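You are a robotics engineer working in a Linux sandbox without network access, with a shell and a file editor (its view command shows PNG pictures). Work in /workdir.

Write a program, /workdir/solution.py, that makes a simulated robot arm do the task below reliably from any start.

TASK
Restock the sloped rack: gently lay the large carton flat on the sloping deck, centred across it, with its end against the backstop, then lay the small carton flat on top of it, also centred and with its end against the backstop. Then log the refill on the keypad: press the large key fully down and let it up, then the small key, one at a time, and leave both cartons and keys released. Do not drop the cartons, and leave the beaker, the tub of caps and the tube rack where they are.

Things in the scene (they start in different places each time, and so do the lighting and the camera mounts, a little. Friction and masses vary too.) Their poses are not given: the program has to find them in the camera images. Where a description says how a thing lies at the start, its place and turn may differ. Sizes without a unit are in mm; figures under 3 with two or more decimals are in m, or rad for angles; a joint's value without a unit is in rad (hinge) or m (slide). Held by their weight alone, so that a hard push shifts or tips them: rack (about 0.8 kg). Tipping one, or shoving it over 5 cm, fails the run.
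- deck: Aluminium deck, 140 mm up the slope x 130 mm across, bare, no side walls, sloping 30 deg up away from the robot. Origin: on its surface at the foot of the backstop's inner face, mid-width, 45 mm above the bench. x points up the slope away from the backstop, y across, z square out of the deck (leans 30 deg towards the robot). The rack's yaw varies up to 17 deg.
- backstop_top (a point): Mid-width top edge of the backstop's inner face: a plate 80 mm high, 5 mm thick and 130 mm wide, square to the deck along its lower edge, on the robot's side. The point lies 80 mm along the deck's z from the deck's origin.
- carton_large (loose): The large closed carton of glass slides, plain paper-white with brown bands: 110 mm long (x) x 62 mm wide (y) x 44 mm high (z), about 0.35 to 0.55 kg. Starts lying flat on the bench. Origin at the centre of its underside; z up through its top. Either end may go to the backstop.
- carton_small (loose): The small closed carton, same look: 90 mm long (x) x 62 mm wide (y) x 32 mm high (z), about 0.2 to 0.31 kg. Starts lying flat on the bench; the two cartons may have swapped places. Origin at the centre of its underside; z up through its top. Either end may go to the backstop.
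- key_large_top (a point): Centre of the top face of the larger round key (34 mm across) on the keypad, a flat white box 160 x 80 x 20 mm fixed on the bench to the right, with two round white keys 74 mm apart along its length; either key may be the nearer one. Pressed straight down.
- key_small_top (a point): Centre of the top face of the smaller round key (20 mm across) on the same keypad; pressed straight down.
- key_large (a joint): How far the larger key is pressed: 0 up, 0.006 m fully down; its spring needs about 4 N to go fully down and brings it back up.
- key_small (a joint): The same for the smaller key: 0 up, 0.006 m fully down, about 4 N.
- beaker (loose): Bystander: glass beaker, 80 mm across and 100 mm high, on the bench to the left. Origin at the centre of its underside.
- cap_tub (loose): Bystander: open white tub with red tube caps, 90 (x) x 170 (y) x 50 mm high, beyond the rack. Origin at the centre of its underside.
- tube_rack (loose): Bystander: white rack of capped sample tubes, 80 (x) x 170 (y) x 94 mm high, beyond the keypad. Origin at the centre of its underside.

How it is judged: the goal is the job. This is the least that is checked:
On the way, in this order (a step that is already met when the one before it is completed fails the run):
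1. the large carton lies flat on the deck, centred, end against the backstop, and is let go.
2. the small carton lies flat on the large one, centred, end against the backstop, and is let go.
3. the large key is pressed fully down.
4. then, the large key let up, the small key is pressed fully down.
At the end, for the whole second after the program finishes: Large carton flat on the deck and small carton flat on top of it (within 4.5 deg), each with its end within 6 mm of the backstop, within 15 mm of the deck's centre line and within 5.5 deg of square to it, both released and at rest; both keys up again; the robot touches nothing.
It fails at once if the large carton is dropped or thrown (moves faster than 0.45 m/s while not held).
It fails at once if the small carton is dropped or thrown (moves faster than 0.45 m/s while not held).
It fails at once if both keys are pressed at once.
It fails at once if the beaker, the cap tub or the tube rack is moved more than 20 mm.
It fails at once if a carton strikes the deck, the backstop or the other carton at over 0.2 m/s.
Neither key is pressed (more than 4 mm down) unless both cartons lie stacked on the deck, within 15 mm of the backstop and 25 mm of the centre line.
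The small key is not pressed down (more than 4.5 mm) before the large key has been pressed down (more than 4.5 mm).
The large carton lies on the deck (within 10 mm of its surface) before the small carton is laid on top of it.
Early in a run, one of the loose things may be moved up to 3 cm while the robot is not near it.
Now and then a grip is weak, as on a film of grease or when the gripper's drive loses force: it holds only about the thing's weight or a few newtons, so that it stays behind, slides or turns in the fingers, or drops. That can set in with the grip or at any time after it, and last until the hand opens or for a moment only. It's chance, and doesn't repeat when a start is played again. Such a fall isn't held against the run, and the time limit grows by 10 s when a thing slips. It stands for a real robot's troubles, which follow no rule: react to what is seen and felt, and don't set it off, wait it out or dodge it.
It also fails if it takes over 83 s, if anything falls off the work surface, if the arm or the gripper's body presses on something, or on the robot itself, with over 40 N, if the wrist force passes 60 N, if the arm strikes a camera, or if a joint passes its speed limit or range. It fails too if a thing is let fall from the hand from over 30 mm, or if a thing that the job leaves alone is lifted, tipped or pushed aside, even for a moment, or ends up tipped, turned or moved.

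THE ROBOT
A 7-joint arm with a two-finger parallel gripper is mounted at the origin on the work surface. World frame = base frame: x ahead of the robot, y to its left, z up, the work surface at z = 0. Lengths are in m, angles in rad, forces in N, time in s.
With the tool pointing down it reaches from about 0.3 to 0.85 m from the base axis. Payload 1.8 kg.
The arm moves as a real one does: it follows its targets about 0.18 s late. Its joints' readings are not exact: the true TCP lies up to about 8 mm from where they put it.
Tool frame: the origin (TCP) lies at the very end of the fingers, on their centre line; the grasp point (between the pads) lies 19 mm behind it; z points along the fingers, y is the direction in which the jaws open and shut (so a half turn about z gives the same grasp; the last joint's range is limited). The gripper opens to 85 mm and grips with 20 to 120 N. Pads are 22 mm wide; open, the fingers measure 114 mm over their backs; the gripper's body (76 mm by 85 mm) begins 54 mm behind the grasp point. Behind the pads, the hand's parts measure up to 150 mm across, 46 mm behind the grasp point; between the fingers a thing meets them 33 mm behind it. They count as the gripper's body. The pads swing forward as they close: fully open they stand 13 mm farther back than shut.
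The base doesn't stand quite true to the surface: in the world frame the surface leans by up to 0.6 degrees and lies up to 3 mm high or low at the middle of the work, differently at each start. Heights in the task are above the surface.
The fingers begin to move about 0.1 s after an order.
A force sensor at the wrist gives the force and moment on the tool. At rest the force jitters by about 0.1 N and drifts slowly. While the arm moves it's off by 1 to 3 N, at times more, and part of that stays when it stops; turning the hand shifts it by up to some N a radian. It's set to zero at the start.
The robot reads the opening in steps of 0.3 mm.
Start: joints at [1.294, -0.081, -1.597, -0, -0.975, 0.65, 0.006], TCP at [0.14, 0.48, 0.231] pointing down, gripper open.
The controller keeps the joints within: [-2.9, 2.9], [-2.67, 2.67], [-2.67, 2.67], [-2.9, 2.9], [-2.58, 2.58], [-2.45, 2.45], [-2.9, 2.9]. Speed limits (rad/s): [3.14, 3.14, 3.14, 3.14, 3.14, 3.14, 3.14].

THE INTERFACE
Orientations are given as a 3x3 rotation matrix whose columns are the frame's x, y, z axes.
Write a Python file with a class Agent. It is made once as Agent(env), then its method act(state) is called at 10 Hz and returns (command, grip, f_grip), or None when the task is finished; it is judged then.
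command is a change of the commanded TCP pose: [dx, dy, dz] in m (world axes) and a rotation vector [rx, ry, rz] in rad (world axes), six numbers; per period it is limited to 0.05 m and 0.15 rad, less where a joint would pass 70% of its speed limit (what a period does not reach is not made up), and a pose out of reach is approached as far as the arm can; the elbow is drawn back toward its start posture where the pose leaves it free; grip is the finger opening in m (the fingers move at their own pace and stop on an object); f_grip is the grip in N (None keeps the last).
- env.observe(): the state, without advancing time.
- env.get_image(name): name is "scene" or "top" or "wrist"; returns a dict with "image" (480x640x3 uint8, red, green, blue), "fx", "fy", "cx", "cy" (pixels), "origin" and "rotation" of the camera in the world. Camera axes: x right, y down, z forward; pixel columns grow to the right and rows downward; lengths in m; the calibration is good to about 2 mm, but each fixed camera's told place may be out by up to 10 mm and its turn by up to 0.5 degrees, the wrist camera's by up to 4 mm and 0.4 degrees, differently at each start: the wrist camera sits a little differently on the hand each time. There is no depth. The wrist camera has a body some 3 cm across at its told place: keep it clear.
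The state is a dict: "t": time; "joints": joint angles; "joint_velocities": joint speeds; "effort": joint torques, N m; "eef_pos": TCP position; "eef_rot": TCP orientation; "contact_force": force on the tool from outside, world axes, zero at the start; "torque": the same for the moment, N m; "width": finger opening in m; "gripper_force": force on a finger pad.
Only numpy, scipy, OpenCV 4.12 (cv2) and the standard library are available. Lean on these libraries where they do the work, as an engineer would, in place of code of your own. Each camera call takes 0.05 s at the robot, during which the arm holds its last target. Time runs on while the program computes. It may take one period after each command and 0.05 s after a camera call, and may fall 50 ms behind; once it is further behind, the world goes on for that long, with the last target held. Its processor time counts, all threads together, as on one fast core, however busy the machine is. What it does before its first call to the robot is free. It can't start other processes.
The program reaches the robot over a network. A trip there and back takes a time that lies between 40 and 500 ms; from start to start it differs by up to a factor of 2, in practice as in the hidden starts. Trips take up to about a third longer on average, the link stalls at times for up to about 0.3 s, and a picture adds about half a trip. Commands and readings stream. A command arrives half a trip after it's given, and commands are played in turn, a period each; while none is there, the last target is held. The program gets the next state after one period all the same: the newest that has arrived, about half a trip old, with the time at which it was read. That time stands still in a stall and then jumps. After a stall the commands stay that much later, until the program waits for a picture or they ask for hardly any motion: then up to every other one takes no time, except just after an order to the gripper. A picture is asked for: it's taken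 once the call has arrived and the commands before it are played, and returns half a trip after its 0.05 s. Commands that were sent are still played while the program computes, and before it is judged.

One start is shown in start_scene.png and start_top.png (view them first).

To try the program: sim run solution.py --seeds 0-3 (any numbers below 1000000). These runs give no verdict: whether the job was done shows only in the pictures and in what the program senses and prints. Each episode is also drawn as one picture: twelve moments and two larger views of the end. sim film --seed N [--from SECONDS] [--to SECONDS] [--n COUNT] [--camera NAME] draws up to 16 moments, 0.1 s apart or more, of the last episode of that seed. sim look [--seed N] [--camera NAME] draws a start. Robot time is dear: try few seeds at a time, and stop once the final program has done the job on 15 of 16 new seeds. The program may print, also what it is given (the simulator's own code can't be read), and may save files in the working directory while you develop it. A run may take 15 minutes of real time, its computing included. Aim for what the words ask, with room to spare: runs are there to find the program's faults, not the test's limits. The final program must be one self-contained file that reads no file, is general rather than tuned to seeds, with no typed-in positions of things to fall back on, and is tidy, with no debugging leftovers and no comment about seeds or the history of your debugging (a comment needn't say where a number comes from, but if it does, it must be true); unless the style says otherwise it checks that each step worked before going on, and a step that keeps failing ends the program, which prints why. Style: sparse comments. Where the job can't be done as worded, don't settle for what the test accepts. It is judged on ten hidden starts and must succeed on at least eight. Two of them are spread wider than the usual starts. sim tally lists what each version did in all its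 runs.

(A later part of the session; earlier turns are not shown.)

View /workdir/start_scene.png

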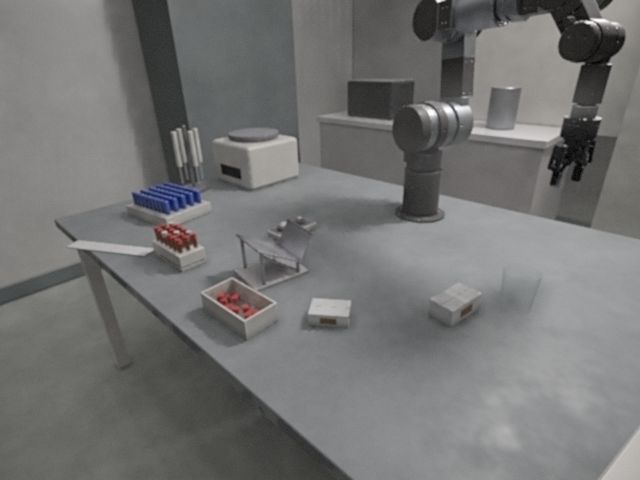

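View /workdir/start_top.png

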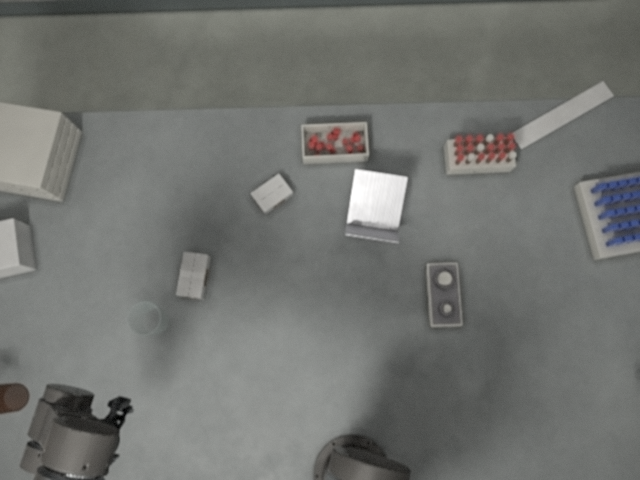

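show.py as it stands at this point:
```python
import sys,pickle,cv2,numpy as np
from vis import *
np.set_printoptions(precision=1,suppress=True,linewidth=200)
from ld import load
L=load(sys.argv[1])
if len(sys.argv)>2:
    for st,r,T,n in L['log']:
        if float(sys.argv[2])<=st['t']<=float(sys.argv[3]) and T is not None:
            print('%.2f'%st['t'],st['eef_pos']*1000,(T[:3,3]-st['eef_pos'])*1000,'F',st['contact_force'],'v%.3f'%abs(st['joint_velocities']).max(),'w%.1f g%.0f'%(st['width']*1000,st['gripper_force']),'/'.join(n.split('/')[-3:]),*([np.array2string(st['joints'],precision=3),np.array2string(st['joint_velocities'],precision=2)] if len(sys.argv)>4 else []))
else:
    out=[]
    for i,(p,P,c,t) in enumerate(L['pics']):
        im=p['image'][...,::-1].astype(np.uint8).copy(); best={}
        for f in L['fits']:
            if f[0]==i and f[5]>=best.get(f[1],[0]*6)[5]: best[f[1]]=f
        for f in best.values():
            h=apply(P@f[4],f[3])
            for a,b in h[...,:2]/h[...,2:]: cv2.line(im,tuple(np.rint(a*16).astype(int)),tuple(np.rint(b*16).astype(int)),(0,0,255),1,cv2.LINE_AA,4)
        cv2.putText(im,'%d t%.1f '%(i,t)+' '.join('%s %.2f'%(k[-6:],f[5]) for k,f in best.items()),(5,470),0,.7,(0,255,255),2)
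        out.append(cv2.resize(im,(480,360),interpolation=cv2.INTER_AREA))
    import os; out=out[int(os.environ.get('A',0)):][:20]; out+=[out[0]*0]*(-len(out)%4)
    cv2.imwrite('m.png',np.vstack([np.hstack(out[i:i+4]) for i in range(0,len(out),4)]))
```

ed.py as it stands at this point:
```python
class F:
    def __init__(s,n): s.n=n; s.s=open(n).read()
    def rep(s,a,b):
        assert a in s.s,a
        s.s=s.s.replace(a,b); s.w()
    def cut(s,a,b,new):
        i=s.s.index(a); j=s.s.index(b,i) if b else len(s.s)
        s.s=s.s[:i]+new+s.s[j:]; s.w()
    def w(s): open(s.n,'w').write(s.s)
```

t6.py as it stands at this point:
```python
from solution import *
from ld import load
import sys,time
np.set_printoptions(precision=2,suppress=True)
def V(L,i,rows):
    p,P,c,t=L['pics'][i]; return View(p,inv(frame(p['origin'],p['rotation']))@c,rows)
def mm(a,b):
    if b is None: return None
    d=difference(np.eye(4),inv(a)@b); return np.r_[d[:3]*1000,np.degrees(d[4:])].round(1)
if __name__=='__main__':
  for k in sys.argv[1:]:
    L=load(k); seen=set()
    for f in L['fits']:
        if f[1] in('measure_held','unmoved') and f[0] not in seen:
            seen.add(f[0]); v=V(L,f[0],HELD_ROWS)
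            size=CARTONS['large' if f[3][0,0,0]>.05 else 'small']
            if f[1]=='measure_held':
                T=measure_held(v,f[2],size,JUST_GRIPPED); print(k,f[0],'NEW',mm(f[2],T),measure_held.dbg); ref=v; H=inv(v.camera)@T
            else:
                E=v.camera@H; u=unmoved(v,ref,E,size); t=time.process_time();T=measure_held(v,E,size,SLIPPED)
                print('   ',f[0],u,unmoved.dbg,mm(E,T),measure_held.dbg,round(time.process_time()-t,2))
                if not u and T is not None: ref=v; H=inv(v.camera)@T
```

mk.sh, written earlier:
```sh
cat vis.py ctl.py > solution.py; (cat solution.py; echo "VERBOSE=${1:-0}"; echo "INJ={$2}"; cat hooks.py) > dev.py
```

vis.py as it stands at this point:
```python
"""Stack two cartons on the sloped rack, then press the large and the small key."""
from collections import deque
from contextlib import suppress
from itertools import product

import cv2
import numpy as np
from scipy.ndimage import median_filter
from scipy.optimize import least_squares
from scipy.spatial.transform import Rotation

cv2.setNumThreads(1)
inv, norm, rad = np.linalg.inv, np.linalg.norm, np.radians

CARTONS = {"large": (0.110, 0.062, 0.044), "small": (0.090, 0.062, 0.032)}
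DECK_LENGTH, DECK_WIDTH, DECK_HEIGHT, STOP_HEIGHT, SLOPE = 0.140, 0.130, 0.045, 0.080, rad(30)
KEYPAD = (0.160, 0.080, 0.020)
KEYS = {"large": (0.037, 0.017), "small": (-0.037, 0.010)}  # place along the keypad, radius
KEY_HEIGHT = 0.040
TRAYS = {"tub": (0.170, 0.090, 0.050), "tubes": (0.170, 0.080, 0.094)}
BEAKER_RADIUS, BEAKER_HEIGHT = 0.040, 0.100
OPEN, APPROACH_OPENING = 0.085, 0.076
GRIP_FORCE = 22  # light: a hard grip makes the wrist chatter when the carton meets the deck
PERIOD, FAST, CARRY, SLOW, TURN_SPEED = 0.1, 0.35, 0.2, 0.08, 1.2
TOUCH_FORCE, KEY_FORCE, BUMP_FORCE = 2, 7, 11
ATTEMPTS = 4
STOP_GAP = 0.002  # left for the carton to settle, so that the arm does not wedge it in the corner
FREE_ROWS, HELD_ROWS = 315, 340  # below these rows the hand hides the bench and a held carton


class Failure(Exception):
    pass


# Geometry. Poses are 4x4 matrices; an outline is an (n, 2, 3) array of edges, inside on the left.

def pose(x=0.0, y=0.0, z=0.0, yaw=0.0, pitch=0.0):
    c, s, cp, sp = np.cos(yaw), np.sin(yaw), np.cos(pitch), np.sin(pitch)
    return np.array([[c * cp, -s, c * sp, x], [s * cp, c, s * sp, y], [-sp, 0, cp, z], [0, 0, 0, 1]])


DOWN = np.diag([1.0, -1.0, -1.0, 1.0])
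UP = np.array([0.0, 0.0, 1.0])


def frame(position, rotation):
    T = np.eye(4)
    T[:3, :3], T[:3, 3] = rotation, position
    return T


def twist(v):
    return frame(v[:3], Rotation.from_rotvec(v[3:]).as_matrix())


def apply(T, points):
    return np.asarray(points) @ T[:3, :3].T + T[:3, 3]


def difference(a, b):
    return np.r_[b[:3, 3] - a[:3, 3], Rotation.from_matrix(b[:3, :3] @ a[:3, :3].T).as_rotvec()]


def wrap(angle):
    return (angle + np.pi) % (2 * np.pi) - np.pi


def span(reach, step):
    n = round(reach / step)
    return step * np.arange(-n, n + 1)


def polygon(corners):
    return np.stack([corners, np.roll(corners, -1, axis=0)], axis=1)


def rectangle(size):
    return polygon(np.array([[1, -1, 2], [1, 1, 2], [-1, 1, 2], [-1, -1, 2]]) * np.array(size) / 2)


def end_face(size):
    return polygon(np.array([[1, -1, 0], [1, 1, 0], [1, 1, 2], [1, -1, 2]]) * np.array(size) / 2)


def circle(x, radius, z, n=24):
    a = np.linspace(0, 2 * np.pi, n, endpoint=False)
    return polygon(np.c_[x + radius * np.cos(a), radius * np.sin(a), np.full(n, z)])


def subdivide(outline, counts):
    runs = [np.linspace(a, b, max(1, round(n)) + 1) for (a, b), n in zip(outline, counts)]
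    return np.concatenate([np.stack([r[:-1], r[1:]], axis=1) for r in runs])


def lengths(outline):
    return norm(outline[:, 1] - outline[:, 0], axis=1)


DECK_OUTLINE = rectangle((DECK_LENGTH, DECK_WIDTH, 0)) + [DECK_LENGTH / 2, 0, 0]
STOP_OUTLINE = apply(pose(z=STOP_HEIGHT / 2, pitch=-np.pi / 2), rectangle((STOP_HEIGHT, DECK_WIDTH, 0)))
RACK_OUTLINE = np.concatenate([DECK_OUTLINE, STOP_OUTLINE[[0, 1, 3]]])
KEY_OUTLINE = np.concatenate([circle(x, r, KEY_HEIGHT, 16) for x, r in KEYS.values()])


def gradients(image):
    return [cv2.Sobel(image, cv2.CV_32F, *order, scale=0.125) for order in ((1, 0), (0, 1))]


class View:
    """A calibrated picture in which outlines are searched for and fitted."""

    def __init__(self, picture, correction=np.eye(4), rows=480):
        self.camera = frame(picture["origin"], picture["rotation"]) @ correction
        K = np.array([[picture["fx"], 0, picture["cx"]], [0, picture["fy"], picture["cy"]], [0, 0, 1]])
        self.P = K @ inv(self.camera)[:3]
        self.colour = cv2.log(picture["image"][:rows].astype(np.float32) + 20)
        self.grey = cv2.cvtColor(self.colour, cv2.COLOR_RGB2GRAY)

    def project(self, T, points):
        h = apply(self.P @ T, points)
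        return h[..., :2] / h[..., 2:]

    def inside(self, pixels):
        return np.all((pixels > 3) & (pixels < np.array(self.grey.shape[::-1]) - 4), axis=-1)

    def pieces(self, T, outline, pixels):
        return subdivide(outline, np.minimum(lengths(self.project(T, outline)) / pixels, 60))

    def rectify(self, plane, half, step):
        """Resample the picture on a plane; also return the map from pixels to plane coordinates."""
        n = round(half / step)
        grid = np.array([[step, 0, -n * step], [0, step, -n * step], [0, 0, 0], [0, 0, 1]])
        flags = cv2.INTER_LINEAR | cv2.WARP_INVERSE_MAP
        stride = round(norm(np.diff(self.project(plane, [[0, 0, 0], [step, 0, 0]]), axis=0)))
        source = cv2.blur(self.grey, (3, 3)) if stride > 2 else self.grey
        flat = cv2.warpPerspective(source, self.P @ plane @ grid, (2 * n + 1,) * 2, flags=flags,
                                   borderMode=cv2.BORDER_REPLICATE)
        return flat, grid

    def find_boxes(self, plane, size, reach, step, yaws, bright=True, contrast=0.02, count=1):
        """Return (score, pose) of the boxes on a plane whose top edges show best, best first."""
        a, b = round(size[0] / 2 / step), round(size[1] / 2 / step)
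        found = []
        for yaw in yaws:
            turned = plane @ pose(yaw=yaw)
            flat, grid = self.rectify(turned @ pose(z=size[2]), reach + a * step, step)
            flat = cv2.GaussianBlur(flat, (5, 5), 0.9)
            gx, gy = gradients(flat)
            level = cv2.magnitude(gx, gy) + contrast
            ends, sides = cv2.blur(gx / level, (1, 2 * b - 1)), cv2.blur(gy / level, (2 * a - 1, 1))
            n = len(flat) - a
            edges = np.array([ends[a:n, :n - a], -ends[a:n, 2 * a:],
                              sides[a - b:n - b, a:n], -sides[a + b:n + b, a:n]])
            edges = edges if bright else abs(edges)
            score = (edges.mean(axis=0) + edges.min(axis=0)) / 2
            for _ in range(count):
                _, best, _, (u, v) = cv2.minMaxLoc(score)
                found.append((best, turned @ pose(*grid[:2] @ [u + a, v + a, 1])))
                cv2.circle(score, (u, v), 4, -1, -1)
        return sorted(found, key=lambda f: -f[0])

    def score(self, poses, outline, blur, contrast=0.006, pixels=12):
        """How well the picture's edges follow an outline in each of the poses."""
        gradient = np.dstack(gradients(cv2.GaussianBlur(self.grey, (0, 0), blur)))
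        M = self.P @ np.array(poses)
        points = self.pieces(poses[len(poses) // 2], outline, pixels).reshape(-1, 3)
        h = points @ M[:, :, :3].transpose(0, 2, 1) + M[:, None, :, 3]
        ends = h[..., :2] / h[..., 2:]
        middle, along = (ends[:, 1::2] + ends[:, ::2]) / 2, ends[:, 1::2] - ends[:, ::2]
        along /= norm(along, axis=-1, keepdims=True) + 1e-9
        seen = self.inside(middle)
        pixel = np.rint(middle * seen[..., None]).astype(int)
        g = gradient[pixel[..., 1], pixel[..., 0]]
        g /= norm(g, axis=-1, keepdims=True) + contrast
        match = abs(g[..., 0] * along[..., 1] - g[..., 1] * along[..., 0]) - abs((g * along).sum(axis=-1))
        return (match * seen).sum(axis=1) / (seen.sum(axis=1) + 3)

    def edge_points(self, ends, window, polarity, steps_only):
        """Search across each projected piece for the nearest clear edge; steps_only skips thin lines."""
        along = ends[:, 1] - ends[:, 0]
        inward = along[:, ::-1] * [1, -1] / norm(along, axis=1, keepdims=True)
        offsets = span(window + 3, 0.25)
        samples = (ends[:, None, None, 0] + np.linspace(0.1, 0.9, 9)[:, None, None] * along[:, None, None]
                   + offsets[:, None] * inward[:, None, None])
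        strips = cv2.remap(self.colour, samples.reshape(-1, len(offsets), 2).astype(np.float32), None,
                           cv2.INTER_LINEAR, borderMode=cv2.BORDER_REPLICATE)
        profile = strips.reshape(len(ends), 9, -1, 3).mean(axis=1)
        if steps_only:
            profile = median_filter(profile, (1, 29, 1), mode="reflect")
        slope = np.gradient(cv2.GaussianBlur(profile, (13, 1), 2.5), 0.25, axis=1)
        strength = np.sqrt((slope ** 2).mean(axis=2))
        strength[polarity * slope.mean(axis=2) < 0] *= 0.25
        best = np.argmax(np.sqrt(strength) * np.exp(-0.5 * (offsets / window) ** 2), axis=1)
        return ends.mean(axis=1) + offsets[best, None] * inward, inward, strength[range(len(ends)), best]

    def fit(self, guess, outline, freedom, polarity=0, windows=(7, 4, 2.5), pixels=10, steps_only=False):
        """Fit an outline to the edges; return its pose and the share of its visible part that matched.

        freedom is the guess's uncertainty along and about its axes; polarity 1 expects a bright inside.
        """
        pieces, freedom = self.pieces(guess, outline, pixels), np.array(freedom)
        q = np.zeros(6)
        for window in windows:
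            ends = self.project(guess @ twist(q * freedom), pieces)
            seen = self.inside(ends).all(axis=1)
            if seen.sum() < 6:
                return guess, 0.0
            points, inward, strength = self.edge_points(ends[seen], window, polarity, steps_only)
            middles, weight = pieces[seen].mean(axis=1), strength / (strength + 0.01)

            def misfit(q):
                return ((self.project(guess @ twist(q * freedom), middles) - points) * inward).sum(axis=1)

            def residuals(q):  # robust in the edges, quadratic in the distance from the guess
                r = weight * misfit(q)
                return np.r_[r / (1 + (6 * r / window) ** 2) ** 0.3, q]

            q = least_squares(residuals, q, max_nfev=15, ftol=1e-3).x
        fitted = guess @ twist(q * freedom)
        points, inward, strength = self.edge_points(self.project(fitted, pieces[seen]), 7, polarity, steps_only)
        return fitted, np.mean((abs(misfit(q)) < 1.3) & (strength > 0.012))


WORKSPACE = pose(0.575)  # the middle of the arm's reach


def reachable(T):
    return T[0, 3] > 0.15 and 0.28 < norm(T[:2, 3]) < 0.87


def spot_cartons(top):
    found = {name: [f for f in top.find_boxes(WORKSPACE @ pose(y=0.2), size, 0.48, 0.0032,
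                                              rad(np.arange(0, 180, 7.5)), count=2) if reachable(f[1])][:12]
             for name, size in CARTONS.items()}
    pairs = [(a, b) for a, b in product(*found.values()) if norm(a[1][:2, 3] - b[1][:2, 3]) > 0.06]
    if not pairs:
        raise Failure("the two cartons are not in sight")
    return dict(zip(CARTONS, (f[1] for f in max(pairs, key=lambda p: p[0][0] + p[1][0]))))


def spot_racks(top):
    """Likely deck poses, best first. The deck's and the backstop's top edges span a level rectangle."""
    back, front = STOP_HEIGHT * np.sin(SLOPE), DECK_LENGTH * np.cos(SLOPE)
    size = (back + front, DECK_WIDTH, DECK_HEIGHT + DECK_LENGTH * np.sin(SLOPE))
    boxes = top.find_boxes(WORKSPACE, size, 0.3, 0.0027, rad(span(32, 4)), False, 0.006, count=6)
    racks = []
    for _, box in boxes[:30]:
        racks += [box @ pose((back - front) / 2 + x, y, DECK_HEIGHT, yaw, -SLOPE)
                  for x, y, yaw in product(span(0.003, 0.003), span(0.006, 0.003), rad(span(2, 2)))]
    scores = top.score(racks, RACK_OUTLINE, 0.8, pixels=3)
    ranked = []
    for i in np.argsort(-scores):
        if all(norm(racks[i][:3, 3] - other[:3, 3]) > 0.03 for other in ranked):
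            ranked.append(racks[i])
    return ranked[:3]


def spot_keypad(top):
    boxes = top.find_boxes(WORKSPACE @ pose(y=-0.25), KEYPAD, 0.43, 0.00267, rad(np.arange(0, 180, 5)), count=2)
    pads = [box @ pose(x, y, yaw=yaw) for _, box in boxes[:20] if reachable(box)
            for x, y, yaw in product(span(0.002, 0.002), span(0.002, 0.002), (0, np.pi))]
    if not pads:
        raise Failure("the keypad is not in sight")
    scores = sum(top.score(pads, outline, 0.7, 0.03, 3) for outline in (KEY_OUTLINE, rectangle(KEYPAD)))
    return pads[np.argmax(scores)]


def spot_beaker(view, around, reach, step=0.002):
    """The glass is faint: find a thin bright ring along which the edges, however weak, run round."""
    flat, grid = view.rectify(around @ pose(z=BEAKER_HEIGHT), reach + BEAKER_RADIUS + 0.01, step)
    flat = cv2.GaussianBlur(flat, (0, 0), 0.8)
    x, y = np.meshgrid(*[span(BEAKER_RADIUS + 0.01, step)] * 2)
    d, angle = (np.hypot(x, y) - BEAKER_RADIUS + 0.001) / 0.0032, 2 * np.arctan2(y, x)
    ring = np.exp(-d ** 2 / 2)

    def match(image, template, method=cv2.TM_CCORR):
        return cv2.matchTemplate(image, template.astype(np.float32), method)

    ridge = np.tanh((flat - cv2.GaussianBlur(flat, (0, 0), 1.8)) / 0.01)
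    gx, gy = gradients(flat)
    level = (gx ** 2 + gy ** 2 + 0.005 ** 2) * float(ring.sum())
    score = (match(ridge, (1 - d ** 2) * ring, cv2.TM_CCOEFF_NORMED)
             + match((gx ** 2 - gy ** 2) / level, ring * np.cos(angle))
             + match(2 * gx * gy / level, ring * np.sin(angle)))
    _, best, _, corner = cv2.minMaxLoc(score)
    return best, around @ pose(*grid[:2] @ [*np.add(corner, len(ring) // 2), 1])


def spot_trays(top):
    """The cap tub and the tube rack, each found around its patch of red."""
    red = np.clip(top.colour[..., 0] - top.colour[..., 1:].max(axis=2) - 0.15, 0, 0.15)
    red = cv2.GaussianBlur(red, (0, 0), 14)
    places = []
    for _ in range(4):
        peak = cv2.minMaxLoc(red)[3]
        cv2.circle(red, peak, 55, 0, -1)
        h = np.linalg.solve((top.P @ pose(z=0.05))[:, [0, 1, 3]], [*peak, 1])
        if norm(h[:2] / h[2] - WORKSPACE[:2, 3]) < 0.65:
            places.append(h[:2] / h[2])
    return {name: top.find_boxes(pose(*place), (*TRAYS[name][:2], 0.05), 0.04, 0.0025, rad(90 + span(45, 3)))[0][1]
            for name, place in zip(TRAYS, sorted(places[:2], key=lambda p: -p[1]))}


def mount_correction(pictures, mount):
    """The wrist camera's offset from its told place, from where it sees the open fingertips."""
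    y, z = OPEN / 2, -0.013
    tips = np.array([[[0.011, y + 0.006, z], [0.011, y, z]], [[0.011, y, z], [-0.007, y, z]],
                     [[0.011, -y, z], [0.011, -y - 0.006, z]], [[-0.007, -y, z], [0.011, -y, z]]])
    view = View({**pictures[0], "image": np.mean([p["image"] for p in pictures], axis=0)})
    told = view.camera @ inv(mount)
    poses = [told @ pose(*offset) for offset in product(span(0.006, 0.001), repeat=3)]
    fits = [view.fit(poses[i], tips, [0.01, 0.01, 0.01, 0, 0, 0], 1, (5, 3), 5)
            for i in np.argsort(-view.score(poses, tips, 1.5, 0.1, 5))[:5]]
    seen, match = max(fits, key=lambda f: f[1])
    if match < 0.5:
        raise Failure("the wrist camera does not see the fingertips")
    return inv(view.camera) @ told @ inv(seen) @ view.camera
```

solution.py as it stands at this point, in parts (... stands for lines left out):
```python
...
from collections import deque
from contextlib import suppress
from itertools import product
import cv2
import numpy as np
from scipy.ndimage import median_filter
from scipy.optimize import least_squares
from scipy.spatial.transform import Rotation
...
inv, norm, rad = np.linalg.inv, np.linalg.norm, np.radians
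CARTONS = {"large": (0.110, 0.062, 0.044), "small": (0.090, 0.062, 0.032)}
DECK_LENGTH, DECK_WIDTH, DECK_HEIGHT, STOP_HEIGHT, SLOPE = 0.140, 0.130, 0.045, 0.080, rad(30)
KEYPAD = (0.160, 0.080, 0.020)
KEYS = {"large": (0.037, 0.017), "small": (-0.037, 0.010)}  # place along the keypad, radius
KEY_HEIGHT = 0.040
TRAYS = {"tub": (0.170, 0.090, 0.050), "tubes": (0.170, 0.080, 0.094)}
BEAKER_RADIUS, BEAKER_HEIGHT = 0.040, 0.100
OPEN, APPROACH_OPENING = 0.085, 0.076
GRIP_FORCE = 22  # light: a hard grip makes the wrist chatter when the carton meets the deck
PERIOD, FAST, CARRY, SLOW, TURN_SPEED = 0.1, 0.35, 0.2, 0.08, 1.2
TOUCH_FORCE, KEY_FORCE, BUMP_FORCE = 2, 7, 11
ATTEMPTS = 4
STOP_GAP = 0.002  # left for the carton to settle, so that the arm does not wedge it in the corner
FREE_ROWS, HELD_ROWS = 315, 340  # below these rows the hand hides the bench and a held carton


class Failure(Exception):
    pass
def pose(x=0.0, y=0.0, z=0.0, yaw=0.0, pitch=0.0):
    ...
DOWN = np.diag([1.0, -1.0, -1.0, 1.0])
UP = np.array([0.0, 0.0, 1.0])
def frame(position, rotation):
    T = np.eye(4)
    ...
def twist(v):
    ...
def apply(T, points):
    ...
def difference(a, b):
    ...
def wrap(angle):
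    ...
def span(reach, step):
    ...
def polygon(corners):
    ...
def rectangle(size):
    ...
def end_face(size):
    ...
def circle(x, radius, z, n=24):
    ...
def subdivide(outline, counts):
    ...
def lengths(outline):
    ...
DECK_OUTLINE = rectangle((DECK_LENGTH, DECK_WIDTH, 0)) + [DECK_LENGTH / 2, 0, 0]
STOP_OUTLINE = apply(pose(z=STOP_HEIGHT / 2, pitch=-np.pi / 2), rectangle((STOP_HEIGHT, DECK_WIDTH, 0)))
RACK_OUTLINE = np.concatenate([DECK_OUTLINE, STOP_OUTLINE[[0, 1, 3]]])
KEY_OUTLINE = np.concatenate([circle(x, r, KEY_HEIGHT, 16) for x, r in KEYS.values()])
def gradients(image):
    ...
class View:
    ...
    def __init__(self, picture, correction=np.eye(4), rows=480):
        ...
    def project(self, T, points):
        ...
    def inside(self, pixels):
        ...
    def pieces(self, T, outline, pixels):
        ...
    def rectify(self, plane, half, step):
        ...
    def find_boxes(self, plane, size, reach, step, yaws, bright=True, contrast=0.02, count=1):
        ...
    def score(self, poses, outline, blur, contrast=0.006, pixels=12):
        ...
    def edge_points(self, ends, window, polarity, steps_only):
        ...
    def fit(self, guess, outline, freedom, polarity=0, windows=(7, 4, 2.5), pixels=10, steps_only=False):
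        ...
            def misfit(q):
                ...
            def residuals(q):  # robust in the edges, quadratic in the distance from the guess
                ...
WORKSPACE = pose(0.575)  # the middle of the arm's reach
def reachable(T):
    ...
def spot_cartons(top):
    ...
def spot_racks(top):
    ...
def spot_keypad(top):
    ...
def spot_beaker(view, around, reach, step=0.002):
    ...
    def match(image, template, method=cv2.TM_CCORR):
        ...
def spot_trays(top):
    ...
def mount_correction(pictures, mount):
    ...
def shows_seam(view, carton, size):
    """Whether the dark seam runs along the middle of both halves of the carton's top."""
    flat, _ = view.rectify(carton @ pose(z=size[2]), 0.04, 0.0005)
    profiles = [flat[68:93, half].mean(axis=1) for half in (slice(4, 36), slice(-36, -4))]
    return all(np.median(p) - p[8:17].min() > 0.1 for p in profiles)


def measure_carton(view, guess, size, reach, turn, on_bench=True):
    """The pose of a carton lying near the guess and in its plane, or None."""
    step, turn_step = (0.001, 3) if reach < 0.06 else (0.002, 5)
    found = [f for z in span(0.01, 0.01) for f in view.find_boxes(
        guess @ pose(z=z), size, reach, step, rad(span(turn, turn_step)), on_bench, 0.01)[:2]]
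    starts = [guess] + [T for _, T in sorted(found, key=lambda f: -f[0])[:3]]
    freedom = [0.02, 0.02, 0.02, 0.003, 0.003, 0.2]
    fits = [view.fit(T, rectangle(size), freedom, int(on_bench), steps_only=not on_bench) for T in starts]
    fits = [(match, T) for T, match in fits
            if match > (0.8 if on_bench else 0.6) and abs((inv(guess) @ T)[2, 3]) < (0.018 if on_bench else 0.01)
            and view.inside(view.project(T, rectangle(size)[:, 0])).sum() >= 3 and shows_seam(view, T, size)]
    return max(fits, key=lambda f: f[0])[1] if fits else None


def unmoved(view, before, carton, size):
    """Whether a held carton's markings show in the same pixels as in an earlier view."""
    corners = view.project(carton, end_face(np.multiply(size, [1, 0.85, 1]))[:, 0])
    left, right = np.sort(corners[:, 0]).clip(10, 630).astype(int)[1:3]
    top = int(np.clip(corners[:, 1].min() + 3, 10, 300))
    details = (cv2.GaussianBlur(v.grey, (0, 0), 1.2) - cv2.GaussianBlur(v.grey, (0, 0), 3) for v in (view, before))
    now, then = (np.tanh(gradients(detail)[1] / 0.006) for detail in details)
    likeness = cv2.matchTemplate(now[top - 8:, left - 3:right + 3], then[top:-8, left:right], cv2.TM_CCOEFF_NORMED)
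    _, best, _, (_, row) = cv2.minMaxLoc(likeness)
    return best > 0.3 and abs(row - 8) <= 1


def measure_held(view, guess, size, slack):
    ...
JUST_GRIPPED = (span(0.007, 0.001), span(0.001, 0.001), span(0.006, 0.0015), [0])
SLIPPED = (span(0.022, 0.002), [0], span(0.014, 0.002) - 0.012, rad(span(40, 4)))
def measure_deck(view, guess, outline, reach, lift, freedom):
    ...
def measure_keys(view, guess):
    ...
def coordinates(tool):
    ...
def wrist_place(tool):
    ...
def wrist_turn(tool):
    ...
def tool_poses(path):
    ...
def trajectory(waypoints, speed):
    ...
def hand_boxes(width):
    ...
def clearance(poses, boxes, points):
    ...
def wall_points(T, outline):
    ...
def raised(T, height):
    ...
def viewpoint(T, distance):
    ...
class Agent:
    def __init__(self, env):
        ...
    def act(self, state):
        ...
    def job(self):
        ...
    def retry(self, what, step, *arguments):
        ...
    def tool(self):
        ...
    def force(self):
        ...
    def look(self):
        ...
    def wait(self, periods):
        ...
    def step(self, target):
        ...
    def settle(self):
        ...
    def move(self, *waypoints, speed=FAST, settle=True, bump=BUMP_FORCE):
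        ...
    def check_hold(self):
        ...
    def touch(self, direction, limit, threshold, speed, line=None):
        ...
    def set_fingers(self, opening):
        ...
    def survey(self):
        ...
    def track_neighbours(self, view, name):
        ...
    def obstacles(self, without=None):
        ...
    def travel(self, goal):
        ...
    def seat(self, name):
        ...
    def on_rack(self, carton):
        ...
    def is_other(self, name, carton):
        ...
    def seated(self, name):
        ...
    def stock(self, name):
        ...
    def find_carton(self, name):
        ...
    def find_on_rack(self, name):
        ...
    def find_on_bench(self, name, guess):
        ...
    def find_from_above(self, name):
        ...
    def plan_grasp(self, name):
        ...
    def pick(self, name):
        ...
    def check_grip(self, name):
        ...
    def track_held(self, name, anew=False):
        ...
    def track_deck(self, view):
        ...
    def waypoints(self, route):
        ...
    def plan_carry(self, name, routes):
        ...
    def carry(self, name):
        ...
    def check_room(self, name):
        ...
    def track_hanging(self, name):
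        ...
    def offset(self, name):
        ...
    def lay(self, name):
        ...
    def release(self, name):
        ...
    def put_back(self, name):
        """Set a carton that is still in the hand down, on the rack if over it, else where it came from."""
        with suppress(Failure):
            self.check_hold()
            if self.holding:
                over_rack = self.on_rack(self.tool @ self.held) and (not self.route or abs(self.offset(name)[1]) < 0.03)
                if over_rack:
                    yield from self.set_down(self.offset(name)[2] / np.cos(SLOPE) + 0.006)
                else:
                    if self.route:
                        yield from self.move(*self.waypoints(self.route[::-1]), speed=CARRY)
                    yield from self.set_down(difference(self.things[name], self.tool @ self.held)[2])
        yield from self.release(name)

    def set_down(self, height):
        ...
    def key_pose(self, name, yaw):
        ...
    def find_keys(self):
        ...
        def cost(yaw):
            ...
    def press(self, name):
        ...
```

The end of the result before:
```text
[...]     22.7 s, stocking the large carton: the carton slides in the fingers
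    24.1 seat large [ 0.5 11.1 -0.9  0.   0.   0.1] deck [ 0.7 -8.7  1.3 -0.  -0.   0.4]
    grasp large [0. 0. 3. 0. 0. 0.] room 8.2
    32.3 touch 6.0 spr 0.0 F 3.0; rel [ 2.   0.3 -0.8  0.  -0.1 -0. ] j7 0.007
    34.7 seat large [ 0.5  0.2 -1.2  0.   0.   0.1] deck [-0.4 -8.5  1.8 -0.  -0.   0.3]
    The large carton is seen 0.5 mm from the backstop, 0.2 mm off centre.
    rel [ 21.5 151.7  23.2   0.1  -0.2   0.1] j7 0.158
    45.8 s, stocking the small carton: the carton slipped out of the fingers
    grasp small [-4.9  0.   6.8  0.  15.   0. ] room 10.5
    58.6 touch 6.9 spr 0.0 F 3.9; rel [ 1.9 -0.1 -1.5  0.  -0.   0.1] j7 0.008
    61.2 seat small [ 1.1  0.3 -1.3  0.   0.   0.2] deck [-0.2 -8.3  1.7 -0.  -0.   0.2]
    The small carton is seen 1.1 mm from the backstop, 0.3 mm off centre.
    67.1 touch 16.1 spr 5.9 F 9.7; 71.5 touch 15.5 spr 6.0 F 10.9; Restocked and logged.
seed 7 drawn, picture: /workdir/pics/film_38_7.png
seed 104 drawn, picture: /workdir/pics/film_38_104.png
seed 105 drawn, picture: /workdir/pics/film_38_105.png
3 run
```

```bash
cd /workdir; python3 show.py 65663 42.6 44.6 | cut -c1-120; python3 - <<'E'
from ed import F
c=F('ctl.py');v=F('vis.py')
c.rep("self.tool @ self.held)[2])\n","self.tool @ self.held)[2] + 0.003)\n")
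v.rep("ATTEMPTS = 4","ATTEMPTS = 5")
E
sh mk.sh; awk 'length>120{print FILENAME": "FNR}' solution.py; sed -n 1,36p solution.py; grep -n "#\|dbg" solution.py; sim run solution.py --seeds 200-207
```

```text
42.62 [396.9 264.4  74. ] [ 51.  -34.5  18.8] F [ 1.  -1.9 -3.1] v0.250 w61.5 g26 carry/move/step
42.73 [412.  254.4  79.5] [ 50.9 -34.7  18.9] F [ 0.9 -1.6 -3.3] v0.242 w61.5 g26 carry/move/step
42.83 [427.  244.2  85. ] [ 50.9 -34.8  19.1] F [ 0.9 -1.1 -2.4] v0.236 w61.5 g26 carry/move/step
42.92 [442.1 234.1  90.7] [ 50.8 -35.   19.2] F [ 1.  -1.7 -2.5] v0.228 w61.5 g26 carry/move/step
43.02 [457.2 223.9  96.3] [ 50.7 -35.   19.2] F [ 0.8 -1.7 -2.1] v0.221 w61.5 g26 carry/move/step
43.12 [472.2 213.7 101.9] [ 50.7 -35.1  19.3] F [ 0.8 -1.3 -1.9] v0.212 w61.5 g26 carry/move/step
43.23 [487.3 203.5 107.5] [ 49.9 -34.5  19. ] F [-0.7 -1.2 -2.6] v0.199 w61.5 g26 carry/move/step
43.33 [502.3 193.2 113.2] [ 46.4 -32.2  17.7] F [ 0.6 -1.1 -2. ] v0.199 w61.5 g26 carry/move/step
43.42 [517.2 183.  118.8] [ 39.  -27.1  15. ] F [-0.  -1.  -1.6] v0.210 w61.5 g26 carry/move/step
43.52 [531.3 173.3 124.2] [ 28.4 -19.8  10.8] F [ 1.2 -1.1 -2.2] v0.202 w61.5 g26 carry/move/step
43.60 [540.7 167.1 128.3] [ 19.8 -14.    7. ] F [-0.5 -1.9 -2.1] v0.183 w61.5 g26 carry/move/step
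43.60 [540.7 167.1 128.3] [ 19.8 -14.    7. ] F [-0.5 -1.9 -2.1] v0.183 w61.5 g26 move/settle/wait
43.83 [557.7 156.5 136.5] [ 2.8 -3.5 -1.1] F [ 0.8 -1.9 -1.5] v0.054 w61.2 g24 move/settle/wait
43.92 [559.6 155.1 136.6] [ 0.9 -2.1 -1.2] F [ 0.4 -2.1 -0.1] v0.030 w54.9 g0 move/settle/wait
44.02 [561.2 154.7 137.2] [-0.3 -0.9 -0.9] F [ 0.  -1.7  0.2] v0.016 w39.6 g0 release/set_fingers/wait
44.12 [561.  154.1 136.4] [-0.1 -0.2 -0.1] F [-0.2 -1.7  0.1] v0.008 w23.7 g0 release/set_fingers/wait
44.23 [561.1 153.9 136.4] [-0.3 -0.  -0.2] F [ 0.1 -1.7  0.4] v0.003 w16.5 g0 release/set_fingers/wait
44.33 [561.2 153.9 136.3] [-0.4 -0.  -0. ] F [-0.2 -1.8  0.1] v0.008 w31.2 g0 release/set_fingers/wait
44.42 [561.4 154.  136.4] [-0.6 -0.1 -0.2] F [ 0.  -1.9  0.4] v0.007 w46.2 g0 release/set_fingers/wait
44.52 [561.3 153.9 136.3] [-0.5  0.  -0. ] F [ 0.  -1.7  0.1] v0.005 w60.9 g0 release/set_fingers/wait
"""Stack two cartons on the sloped rack, then press the large and the small key."""
from collections import deque
from contextlib import suppress
from itertools import product

import cv2
import numpy as np
from scipy.ndimage import median_filter
from scipy.optimize import least_squares
from scipy.spatial.transform import Rotation

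cv2.setNumThreads(1)
inv, norm, rad = np.linalg.inv, np.linalg.norm, np.radians

CARTONS = {"large": (0.110, 0.062, 0.044), "small": (0.090, 0.062, 0.032)}
DECK_LENGTH, DECK_WIDTH, DECK_HEIGHT, STOP_HEIGHT, SLOPE = 0.140, 0.130, 0.045, 0.080, rad(30)
KEYPAD = (0.160, 0.080, 0.020)
KEYS = {"large": (0.037, 0.017), "small": (-0.037, 0.010)}  # place along the keypad, radius
KEY_HEIGHT = 0.040
TRAYS = {"tub": (0.170, 0.090, 0.050), "tubes": (0.170, 0.080, 0.094)}
BEAKER_RADIUS, BEAKER_HEIGHT = 0.040, 0.100
OPEN, APPROACH_OPENING = 0.085, 0.076
GRIP_FORCE = 22  # light: a hard grip makes the wrist chatter when the carton meets the deck
PERIOD, FAST, CARRY, SLOW, TURN_SPEED = 0.1, 0.35, 0.2, 0.08, 1.2
TOUCH_FORCE, KEY_FORCE, BUMP_FORCE = 2, 7, 11
ATTEMPTS = 5
STOP_GAP = 0.002  # left for the carton to settle, so that the arm does not wedge it in the corner
FREE_ROWS, HELD_ROWS = 315, 340  # below these rows the hand hides the bench and a held carton


class Failure(Exception):
    pass


# Geometry. Poses are 4x4 matrices; an outline is an (n, 2, 3) array of edges, inside on the left.

18:KEYS = {"large": (0.037, 0.017), "small": (-0.037, 0.010)}  # place along the keypad, radius
23:GRIP_FORCE = 22  # light: a hard grip makes the wrist chatter when the carton meets the deck
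27:STOP_GAP = 0.002  # left for the carton to settle, so that the arm does not wedge it in the corner
28:FREE_ROWS, HELD_ROWS = 315, 340  # below these rows the hand hides the bench and a held carton
35:# Geometry. Poses are 4x4 matrices; an outline is an (n, 2, 3) array of edges, inside on the left.
214:            def residuals(q):  # robust in the edges, quadratic in the distance from the guess
224:WORKSPACE = pose(0.575)  # the middle of the arm's reach
362:    # Climbing into the hand and pitching far are the less likely readings of a picture.
395:# Paths and clearance
501:    # Sensing and motion
548:            if norm(error[:3]) > 0.007 or norm(error[3:]) > 0.025:  # the controller cut a command short
552:            else:  # commands are relative, so the record of the target is kept in step with the readings
582:    # The scene
595:            self.target = self.tool  # at the start the arm sags below its target, here it is on it
635:    # Cartons
875:    # Keys
seed 200: ran (50.97 s, 0.93 s of it while the program computed)
  peaks (forces smoothed over 0.04 s; joint_speed as a share of its limit): {'wrist_N': 14.62, 'joint_speed': 0.42}
  printed:
    The large carton is seen 0.3 mm from the backstop, 0.3 mm off centre.
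    The small carton is seen -0.3 mm from the backstop, 0.3 mm off centre.
    Restocked and logged.
seed 201: ran (54.16 s, 1.03 s of it while the program computed)
  peaks (forces smoothed over 0.04 s; joint_speed as a share of its limit): {'wrist_N': 16.05, 'joint_speed': 0.53}
  printed:
    The large carton is seen 0.3 mm from the backstop, 0.1 mm off centre.
    The small carton is seen 1.0 mm from the backstop, 0.4 mm off centre.
    Restocked and logged.
seed 202: ran (52.98 s, 0.97 s of it while the program computed)
  peaks (forces smoothed over 0.04 s; joint_speed as a share of its limit): {'wrist_N': 15.95, 'joint_speed': 0.51}
  printed:
    The large carton is seen 0.4 mm from the backstop, 0.6 mm off centre.
    The small carton is seen 1.2 mm from the backstop, 0.3 mm off centre.
    Restocked and logged.
seed 203: ran (51.34 s, 0.93 s of it while the program computed)
  peaks (forces smoothed over 0.04 s; joint_speed as a share of its limit): {'wrist_N': 15.97, 'joint_speed': 0.53}
  printed:
    The large carton is seen 0.1 mm from the backstop, 0.3 mm off centre.
    The small carton is seen 0.2 mm from the backstop, 0.0 mm off centre.
    Restocked and logged.
seed 204: ran (47.47 s, 0.92 s of it while the program computed)
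  peaks (forces smoothed over 0.04 s; joint_speed as a share of its limit): {'wrist_N': 16.18, 'joint_speed': 0.56}
  printed:
    The large carton is seen -0.1 mm from the backstop, 0.8 mm off centre.
    The small carton is seen 1.5 mm from the backstop, 1.0 mm off centre.
    Restocked and logged.
seed 205: ran (52.4 s, 1.69 s of it while the program computed)
  peaks (forces smoothed over 0.04 s; joint_speed as a share of its limit): {'wrist_N': 13.81, 'joint_speed': 0.38}
  printed:
    The large carton is seen 0.6 mm from the backstop, 0.4 mm off centre.
    37.3 s, stocking the small carton: the carton is not seated
    The small carton is seen 1.9 mm from the backstop, 0.8 mm off centre.
    Restocked and logged.
seed 206: ran (49.24 s, 1.01 s of it while the program computed)
  peaks (forces smoothed over 0.04 s; joint_speed as a share of its limit): {'wrist_N': 13.42, 'joint_speed': 0.41}
  printed:
    The large carton is seen 0.6 mm from the backstop, 0.1 mm off centre.
    The small carton is seen 0.5 mm from the backstop, 0.1 mm off centre.
    Restocked and logged.
seed 207: ran (47.88 s, 1.02 s of it while the program computed)
  peaks (forces smoothed over 0.04 s; joint_speed as a share of its limit): {'wrist_N': 16.43, 'joint_speed': 0.39}
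  printed:
    The large carton is seen 0.7 mm from the backstop, 0.1 mm off centre.
    The small carton is seen 1.6 mm from the backstop, 0.5 mm off centre.
    Restocked and logged.
seed 200 drawn, picture: /workdir/pics/film_46_200.png
seed 201 drawn, picture: /workdir/pics/film_46_201.png
seed 202 drawn, picture: /workdir/pics/film_46_202.png
seed 203 drawn, picture: /workdir/pics/film_46_203.png
seed 204 drawn, picture: /workdir/pics/film_46_204.png
seed 205 drawn, picture: /workdir/pics/film_46_205.png
seed 206 drawn, picture: /workdir/pics/film_46_206.png
seed 207 drawn, picture: /workdir/pics/film_46_207.png
8 run
```

```bash
cd /workdir; sim run dev.py --seeds 205 | tee o.txt; k=$(awk '/ log /{print $2}' o.txt); A=12 python3 show.py $k; python3 - $k <<'E'
from t6 import *
L=load(sys.argv[1])
for f in L['fits']:
    if f[0]>14 and f[1] in('measure_carton','track_deck'): print(f[0],f[1],mm(f[2],f[4]),round(f[5],2),V(L,f[0],315).score([f[4]],f[3],1.2))
E
```

View /workdir/m.png

View /workdir/pics/film_46_205.png

```text
seed 205: ran (48.04 s, 1.05 s of it while the program computed)
  peaks (forces smoothed over 0.04 s; joint_speed as a share of its limit): {'wrist_N': 15.95, 'joint_speed': 0.4}
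  printed:
    log 86037
    corr [2.4 1.1 1.6] top [ 4.2 -6.  -7.4]
    nb small [-18.1  28.9   2. ]
    17.4 touch 4.0 spr 2.0 F 4.2; rel [ 1.4  0.4  0.5 -0.   0.1  0.1] j7 0.005
    19.8 seat large [-0.1  0.2 -1.6 -0.   0.  -0. ] deck [ 0.4  0.4  0.4 -0.   0.  -0.1]
    The large carton is seen -0.1 mm from the backstop, 0.2 mm off centre.
    33.3 touch 4.7 spr 0.0 F 2.2; rel [ 2.   0.8  0.6  0.1 -0.   0.1] j7 0.006
    35.6 seat small [ 1.   1.1 -2.3  0.   0.  -0.3] deck [-0.3  0.5  0.3 -0.  -0.  -0.1]
    The small carton is seen 1.0 mm from the backstop, 1.1 mm off centre.
    41.4 touch 15.4 spr 5.5 F 8.0; 45.7 touch 17.0 spr 6.1 F 10.8; Restocked and logged.
seed 205 drawn, picture: /workdir/pics/film_47_205.png
1 run
15 track_deck [-0.1  0.1 -0.   0.  -0.1] 0.8 [0.59]
16 track_deck [-0.7  0.1 -0.   0.   0. ] 0.91 [0.67]
16 measure_carton [ 0.5  1.7  3.5 -0.   0.3] 0.42 [0.51]
16 measure_carton [ 0.3 -0.5  2.7 -0.   0.5] 0.45 [0.53]
16 measure_carton [-0.9  3.2  3.3 -0.   0.1] 0.69 [0.51]
16 measure_carton [-1.   0.1  7.7  0.  -0.3] 0.61 [0.59]
```

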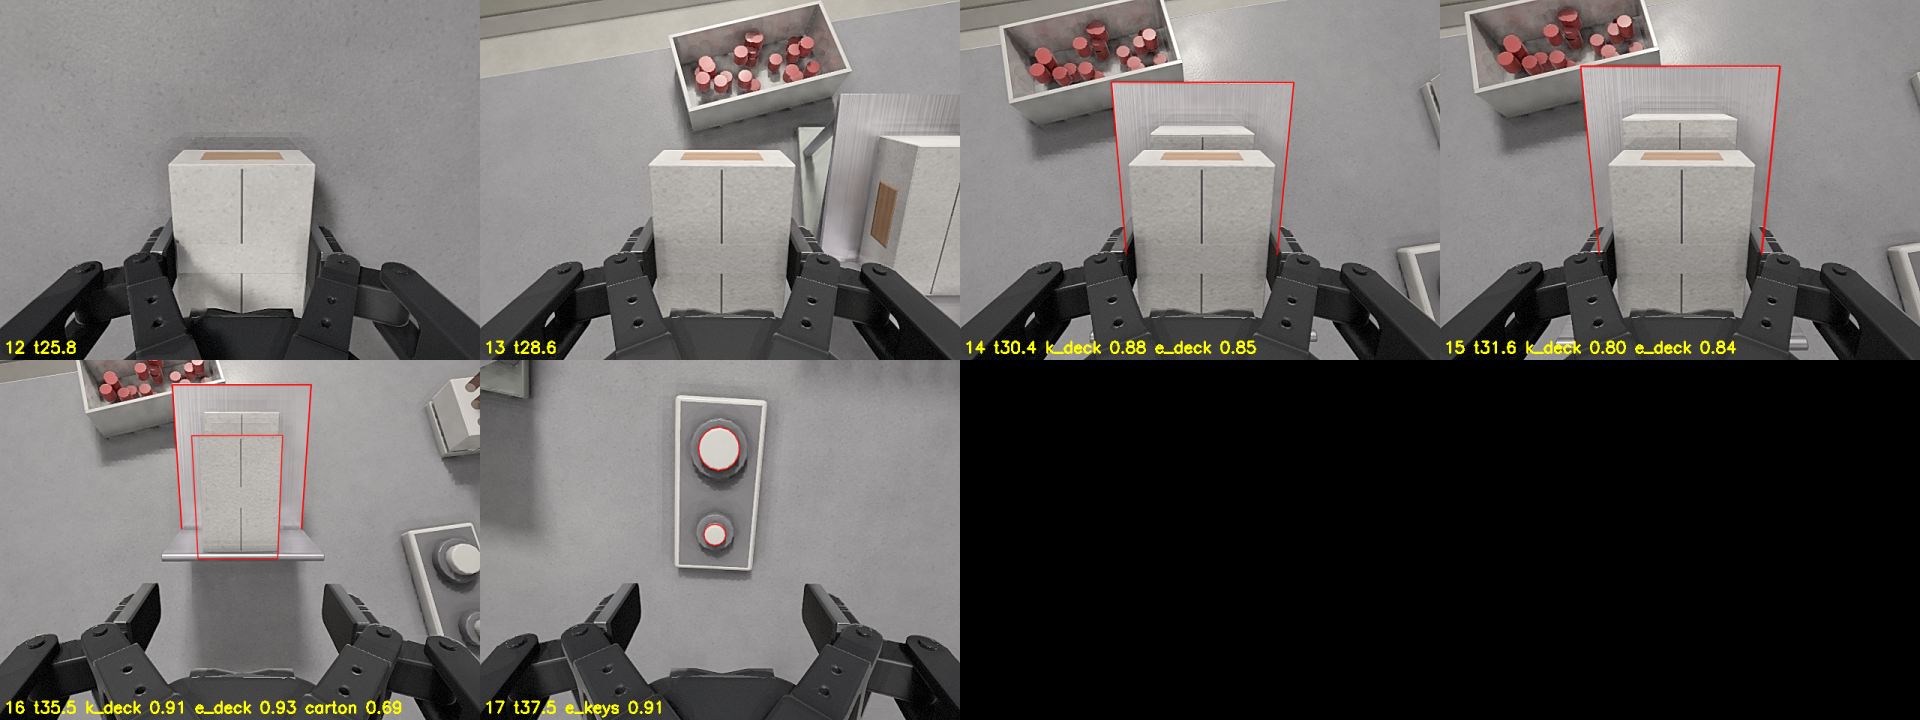

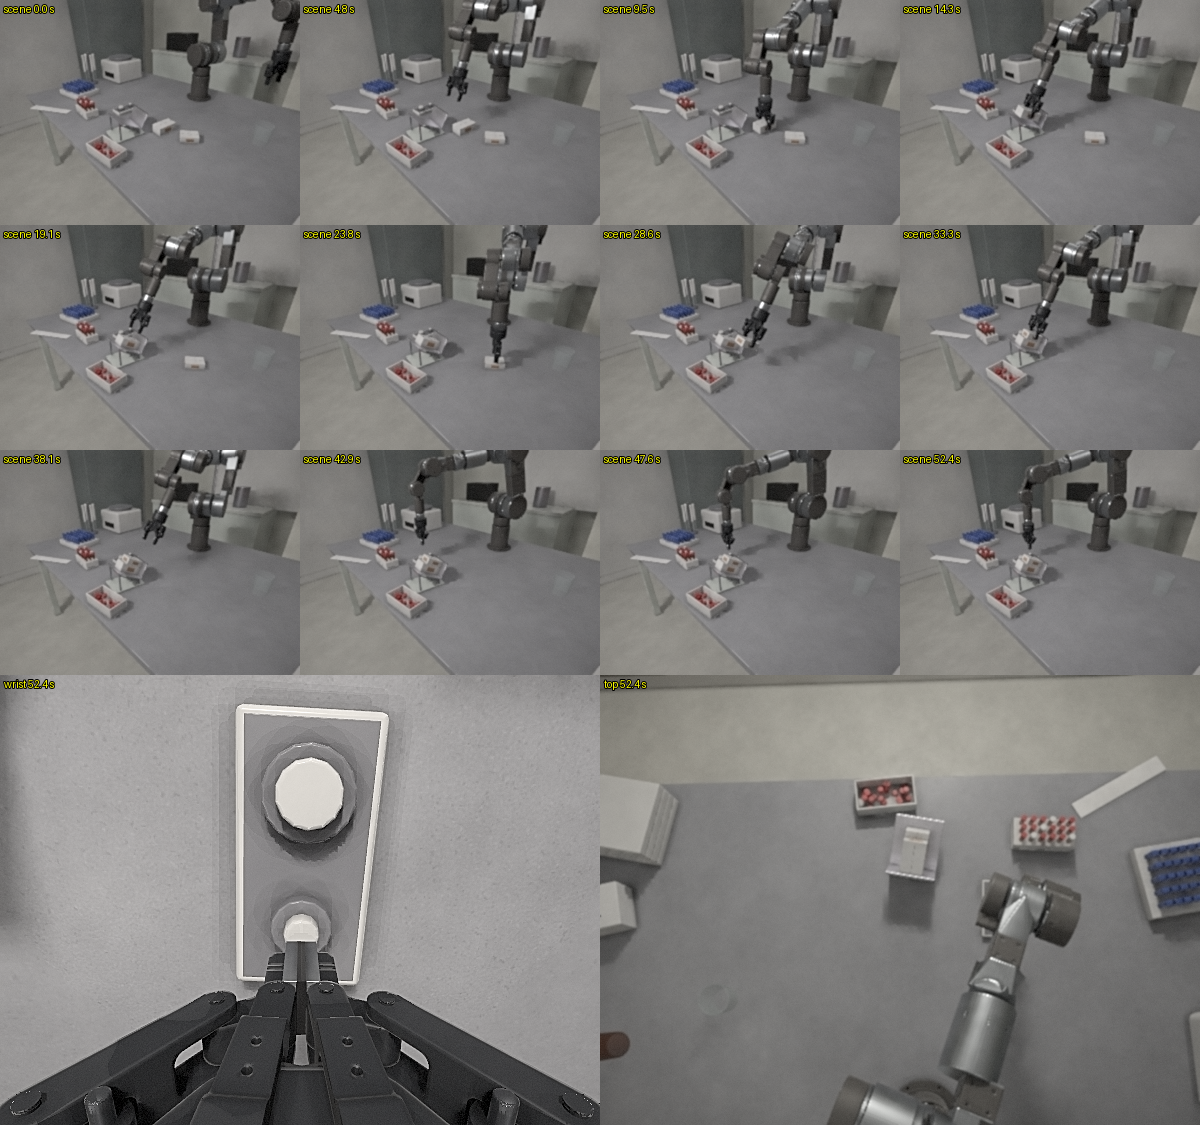

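```bash
cd /workdir; cat > t10.py <<'E'
from t6 import *
import glob
for fn in sorted(glob.glob('data/r_*.pkl')):
    k=fn[7:-4]; L=load(k); seen=set(); o=[]
    for f in L['fits']:
        if f[1]=='measure_carton' and f[2][2,2]<.95 and f[0] not in seen:
            seen.add(f[0]); v=V(L,f[0],FREE_ROWS); n='large' if f[3][0,0,0]>.05 else 'small'; M=[]; of=v.fit
            v.fit=lambda *a,**k:(r:=of(*a,**k),M.append(r[1]))[0]
            a=measure_carton(v,f[2],CARTONS[n],.01,3,False); m=max(M)
            b=measure_carton(v,f[2]@pose(-.006,.004,0,.03),CARTONS[n],.01,3,False)
            g=f[2]@pose(-.02,.025,0,.2); c=measure_carton(v,g,CARTONS[n],.01,3,False)
            if c is None: c=measure_carton(v,g,CARTONS[n],.065,45,False)
            g=f[2]@pose(-.016); e=measure_carton(v,g,CARTONS[n],.01,3,False)
            if e is None: e=measure_carton(v,g,CARTONS[n],.065,45,False)
            w=[measure_carton(v,f[2]@pose(-.01,0,.044),CARTONS['small'],*q,False) is not None for q in((.01,3),(.065,45))] if n=='large' else []
            print(k,f[0],n,mm(f[2],a),'%.2f'%m,[None if x is None or a is None else round(float(abs(mm(a,x)).max()),1) for x in(b,c,e)],'FALSE' if any(w) else '')
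E
python3 - <<'E'
from ed import F
c=F('ctl.py');v=F('vis.py')
c.cut("def measure_carton","def unmoved",'''def measure_carton(view, guess, size, reach, turn, on_bench=True):
    """The pose of a carton lying near the guess and in its plane, or None."""
    step, turn_step = (0.001, 3) if reach < 0.06 else (0.002, 5)
    outline, heights, freedom = rectangle(size), span(0.01, 0.01), [0.02, 0.02, 0.02, 0.003, 0.003, 0.2]
    if not on_bench:  # the deck can be as pale as the carton, but the height is known and the seam shows
        seam = rectangle((size[0] - 0.006, 0.0012, size[2]))[[1, 3]]
        outline, heights, freedom = np.concatenate([outline, seam]), [0], [0.02, 0.02, 0.0005, 0, 0, 0.2]
    found = [f for z in heights for f in view.find_boxes(
        guess @ pose(z=z), size, reach, step, rad(span(turn, turn_step)), on_bench, 0.01, 1 if on_bench else 3)]
    starts = [guess] + [T for _, T in sorted(found, key=lambda f: -f[0])[:4]]
    fits = [view.fit(T, outline, freedom, int(on_bench)) for T in starts]
    fits = [T for T, match in fits
            if match > (0.8 if on_bench else 0.55) and abs((inv(guess) @ T)[2, 3]) < 0.018
            and view.inside(view.project(T, outline[:4, 0])).sum() >= 3 and shows_seam(view, T, size)
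            and (on_bench or min(view.score([T], outline[[end]], 1.2)[0] for end in (0, 2)) > 0.3)]
    return fits[np.argmax(view.score(fits, outline, 1.2))] if fits else None


''')
v.rep("from scipy.ndimage import median_filter\n","")
v.rep("; steps_only skips thin lines","");v.rep(", steps_only=False","");v.rep(", steps_only","")
v.cut("        if steps_only:","        slope =","")
E
sh mk.sh; python3 t10.py
```

```text
17630 9 large [ 4.2 -0.3 -0.3  0.   0.1] 0.92 [3.6, 0.0, 0.0] 
17630 16 small [ 1.2 -0.4 -0.3 -0.   0.1] 0.90 [0.0, 0.0, 0.0] 
27011 9 large [ 0.6 -0.5 -0.6  0.  -0.2] 0.93 [0.0, 0.0, 0.0] 
27011 16 small [ 0.9 -0.4 -0.5 -0.  -0.1] 0.88 [0.0, 0.0, 0.0] 
2856 9 large [ 0.1  0.  -0.3  0.   0. ] 0.86 [0.0, 0.0, 0.1] 
2856 16 small [ 0.8 -0.5 -0.3  0.   0.2] 0.85 [0.0, 0.0, 0.0] 
40758 10 large [ 0.5 -0.2 -0.6  0.  -0.1] 0.99 [0.0, 0.0, 0.0] 
40758 18 small [ 0.9  0.2 -0.5 -0.   0. ] 0.93 [0.0, 0.0, 0.0] 
44398 10 large [ 0.3 -0.9 -0.5 -0.   0. ] 0.91 [0.0, 0.0, 0.0] 
44398 17 small [ 0.9 -0.8 -0.4 -0.  -0.1] 0.91 [0.0, 0.0, 0.0] 
51057 10 large [ 0.7 -0.4 -0.5 -0.   0.3] 0.93 [0.0, 0.0, 0.0] 
51057 17 small [ 1.7 -0.3 -0.4  0.  -0.1] 0.92 [0.0, 0.0, 0.0] 
62420 9 large [ 0.5 -1.3  0.1  0.  -0.2] 0.91 [0.0, 0.0, 0.0] 
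62420 16 small [ 1.6 -1.2 -0.   0.  -0.2] 0.89 [0.0, 0.0, 0.0] 
65663 7 large [ 0.5 10.8 -0.1 -0.  -0.2] 0.91 [0.0, 0.0, 0.0] 
65663 10 large [ 0.3 11.  -0.3  0.   0.1] 0.91 [0.0, 0.0, 0.0] 
65663 15 large [ 0.4  0.1 -0.3 -0.   0. ] 0.92 [0.0, 0.0, 0.0] 
65663 25 small [ 1.   0.2 -0.2  0.   0.1] 0.94 [0.0, 0.0, 0.0] 
65803 14 large [ 0.3 -0.7 -0.5  0.  -0.1] 0.87 [0.0, 0.0, 0.0] 
65803 25 small [ 0.8 -1.  -0.5  0.  -0.2] 0.89 [0.1, 0.0, 0.0] 
70209 9 large None 0.93 [None, None, None] 
70209 18 small [ 1.   2.4 -0.3  0.   0. ] 0.86 [0.0, 0.0, 0.0] 
7183 16 large [ 0.4  0.1 -0.5  0.   0.1] 0.87 [0.0, 0.0, 0.0] 
7183 23 small [ 0.9  0.  -0.4 -0.   0.1] 0.85 [0.0, 0.0, 0.0] 
86037 9 large [ 0.   0.  -0.3  0.  -0.1] 0.79 [0.0, 0.0, 0.0] 
86037 16 small [ 0.1  0.8  0.1 -0.   0.1] 0.67 [0.1, 1.1, 1.1] 
98135 10 large [ 0.1  0.1 -0.5 -0.   0.2] 0.92 [0.0, None, None] 
98135 17 small [-0.1 -0.3 -0.5 -0.  -0.2] 0.84 [0.0, 0.1, 0.0] 
i27011 7 large None 0.28 [None, None, None] 
i27011 8 large None 0.28 [None, None, None] 
i27011 9 large None 0.40 [None, None, None] 
i65803 14 large [ 0.3 -0.7 -0.5  0.  -0.1] 0.87 [0.0, 0.0, 0.0] 
i65803 25 small [ 0.8 -1.  -0.5  0.  -0.2] 0.89 [0.1, 0.0, 0.0] 
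i7183 9 large None 0.56 [None, None, None] 
i7183 16 small None 0.29 [None, None, None] 
i7183 17 small None 0.42 [None, None, None] 
i7183 21 small None 0.42 [None, None, None] 
i7183 22 small None 0.32 [None, None, None] 
i7183 23 small None 0.29 [None, None, None] 
i7183 24 small None 0.26 [None, None, None]
```

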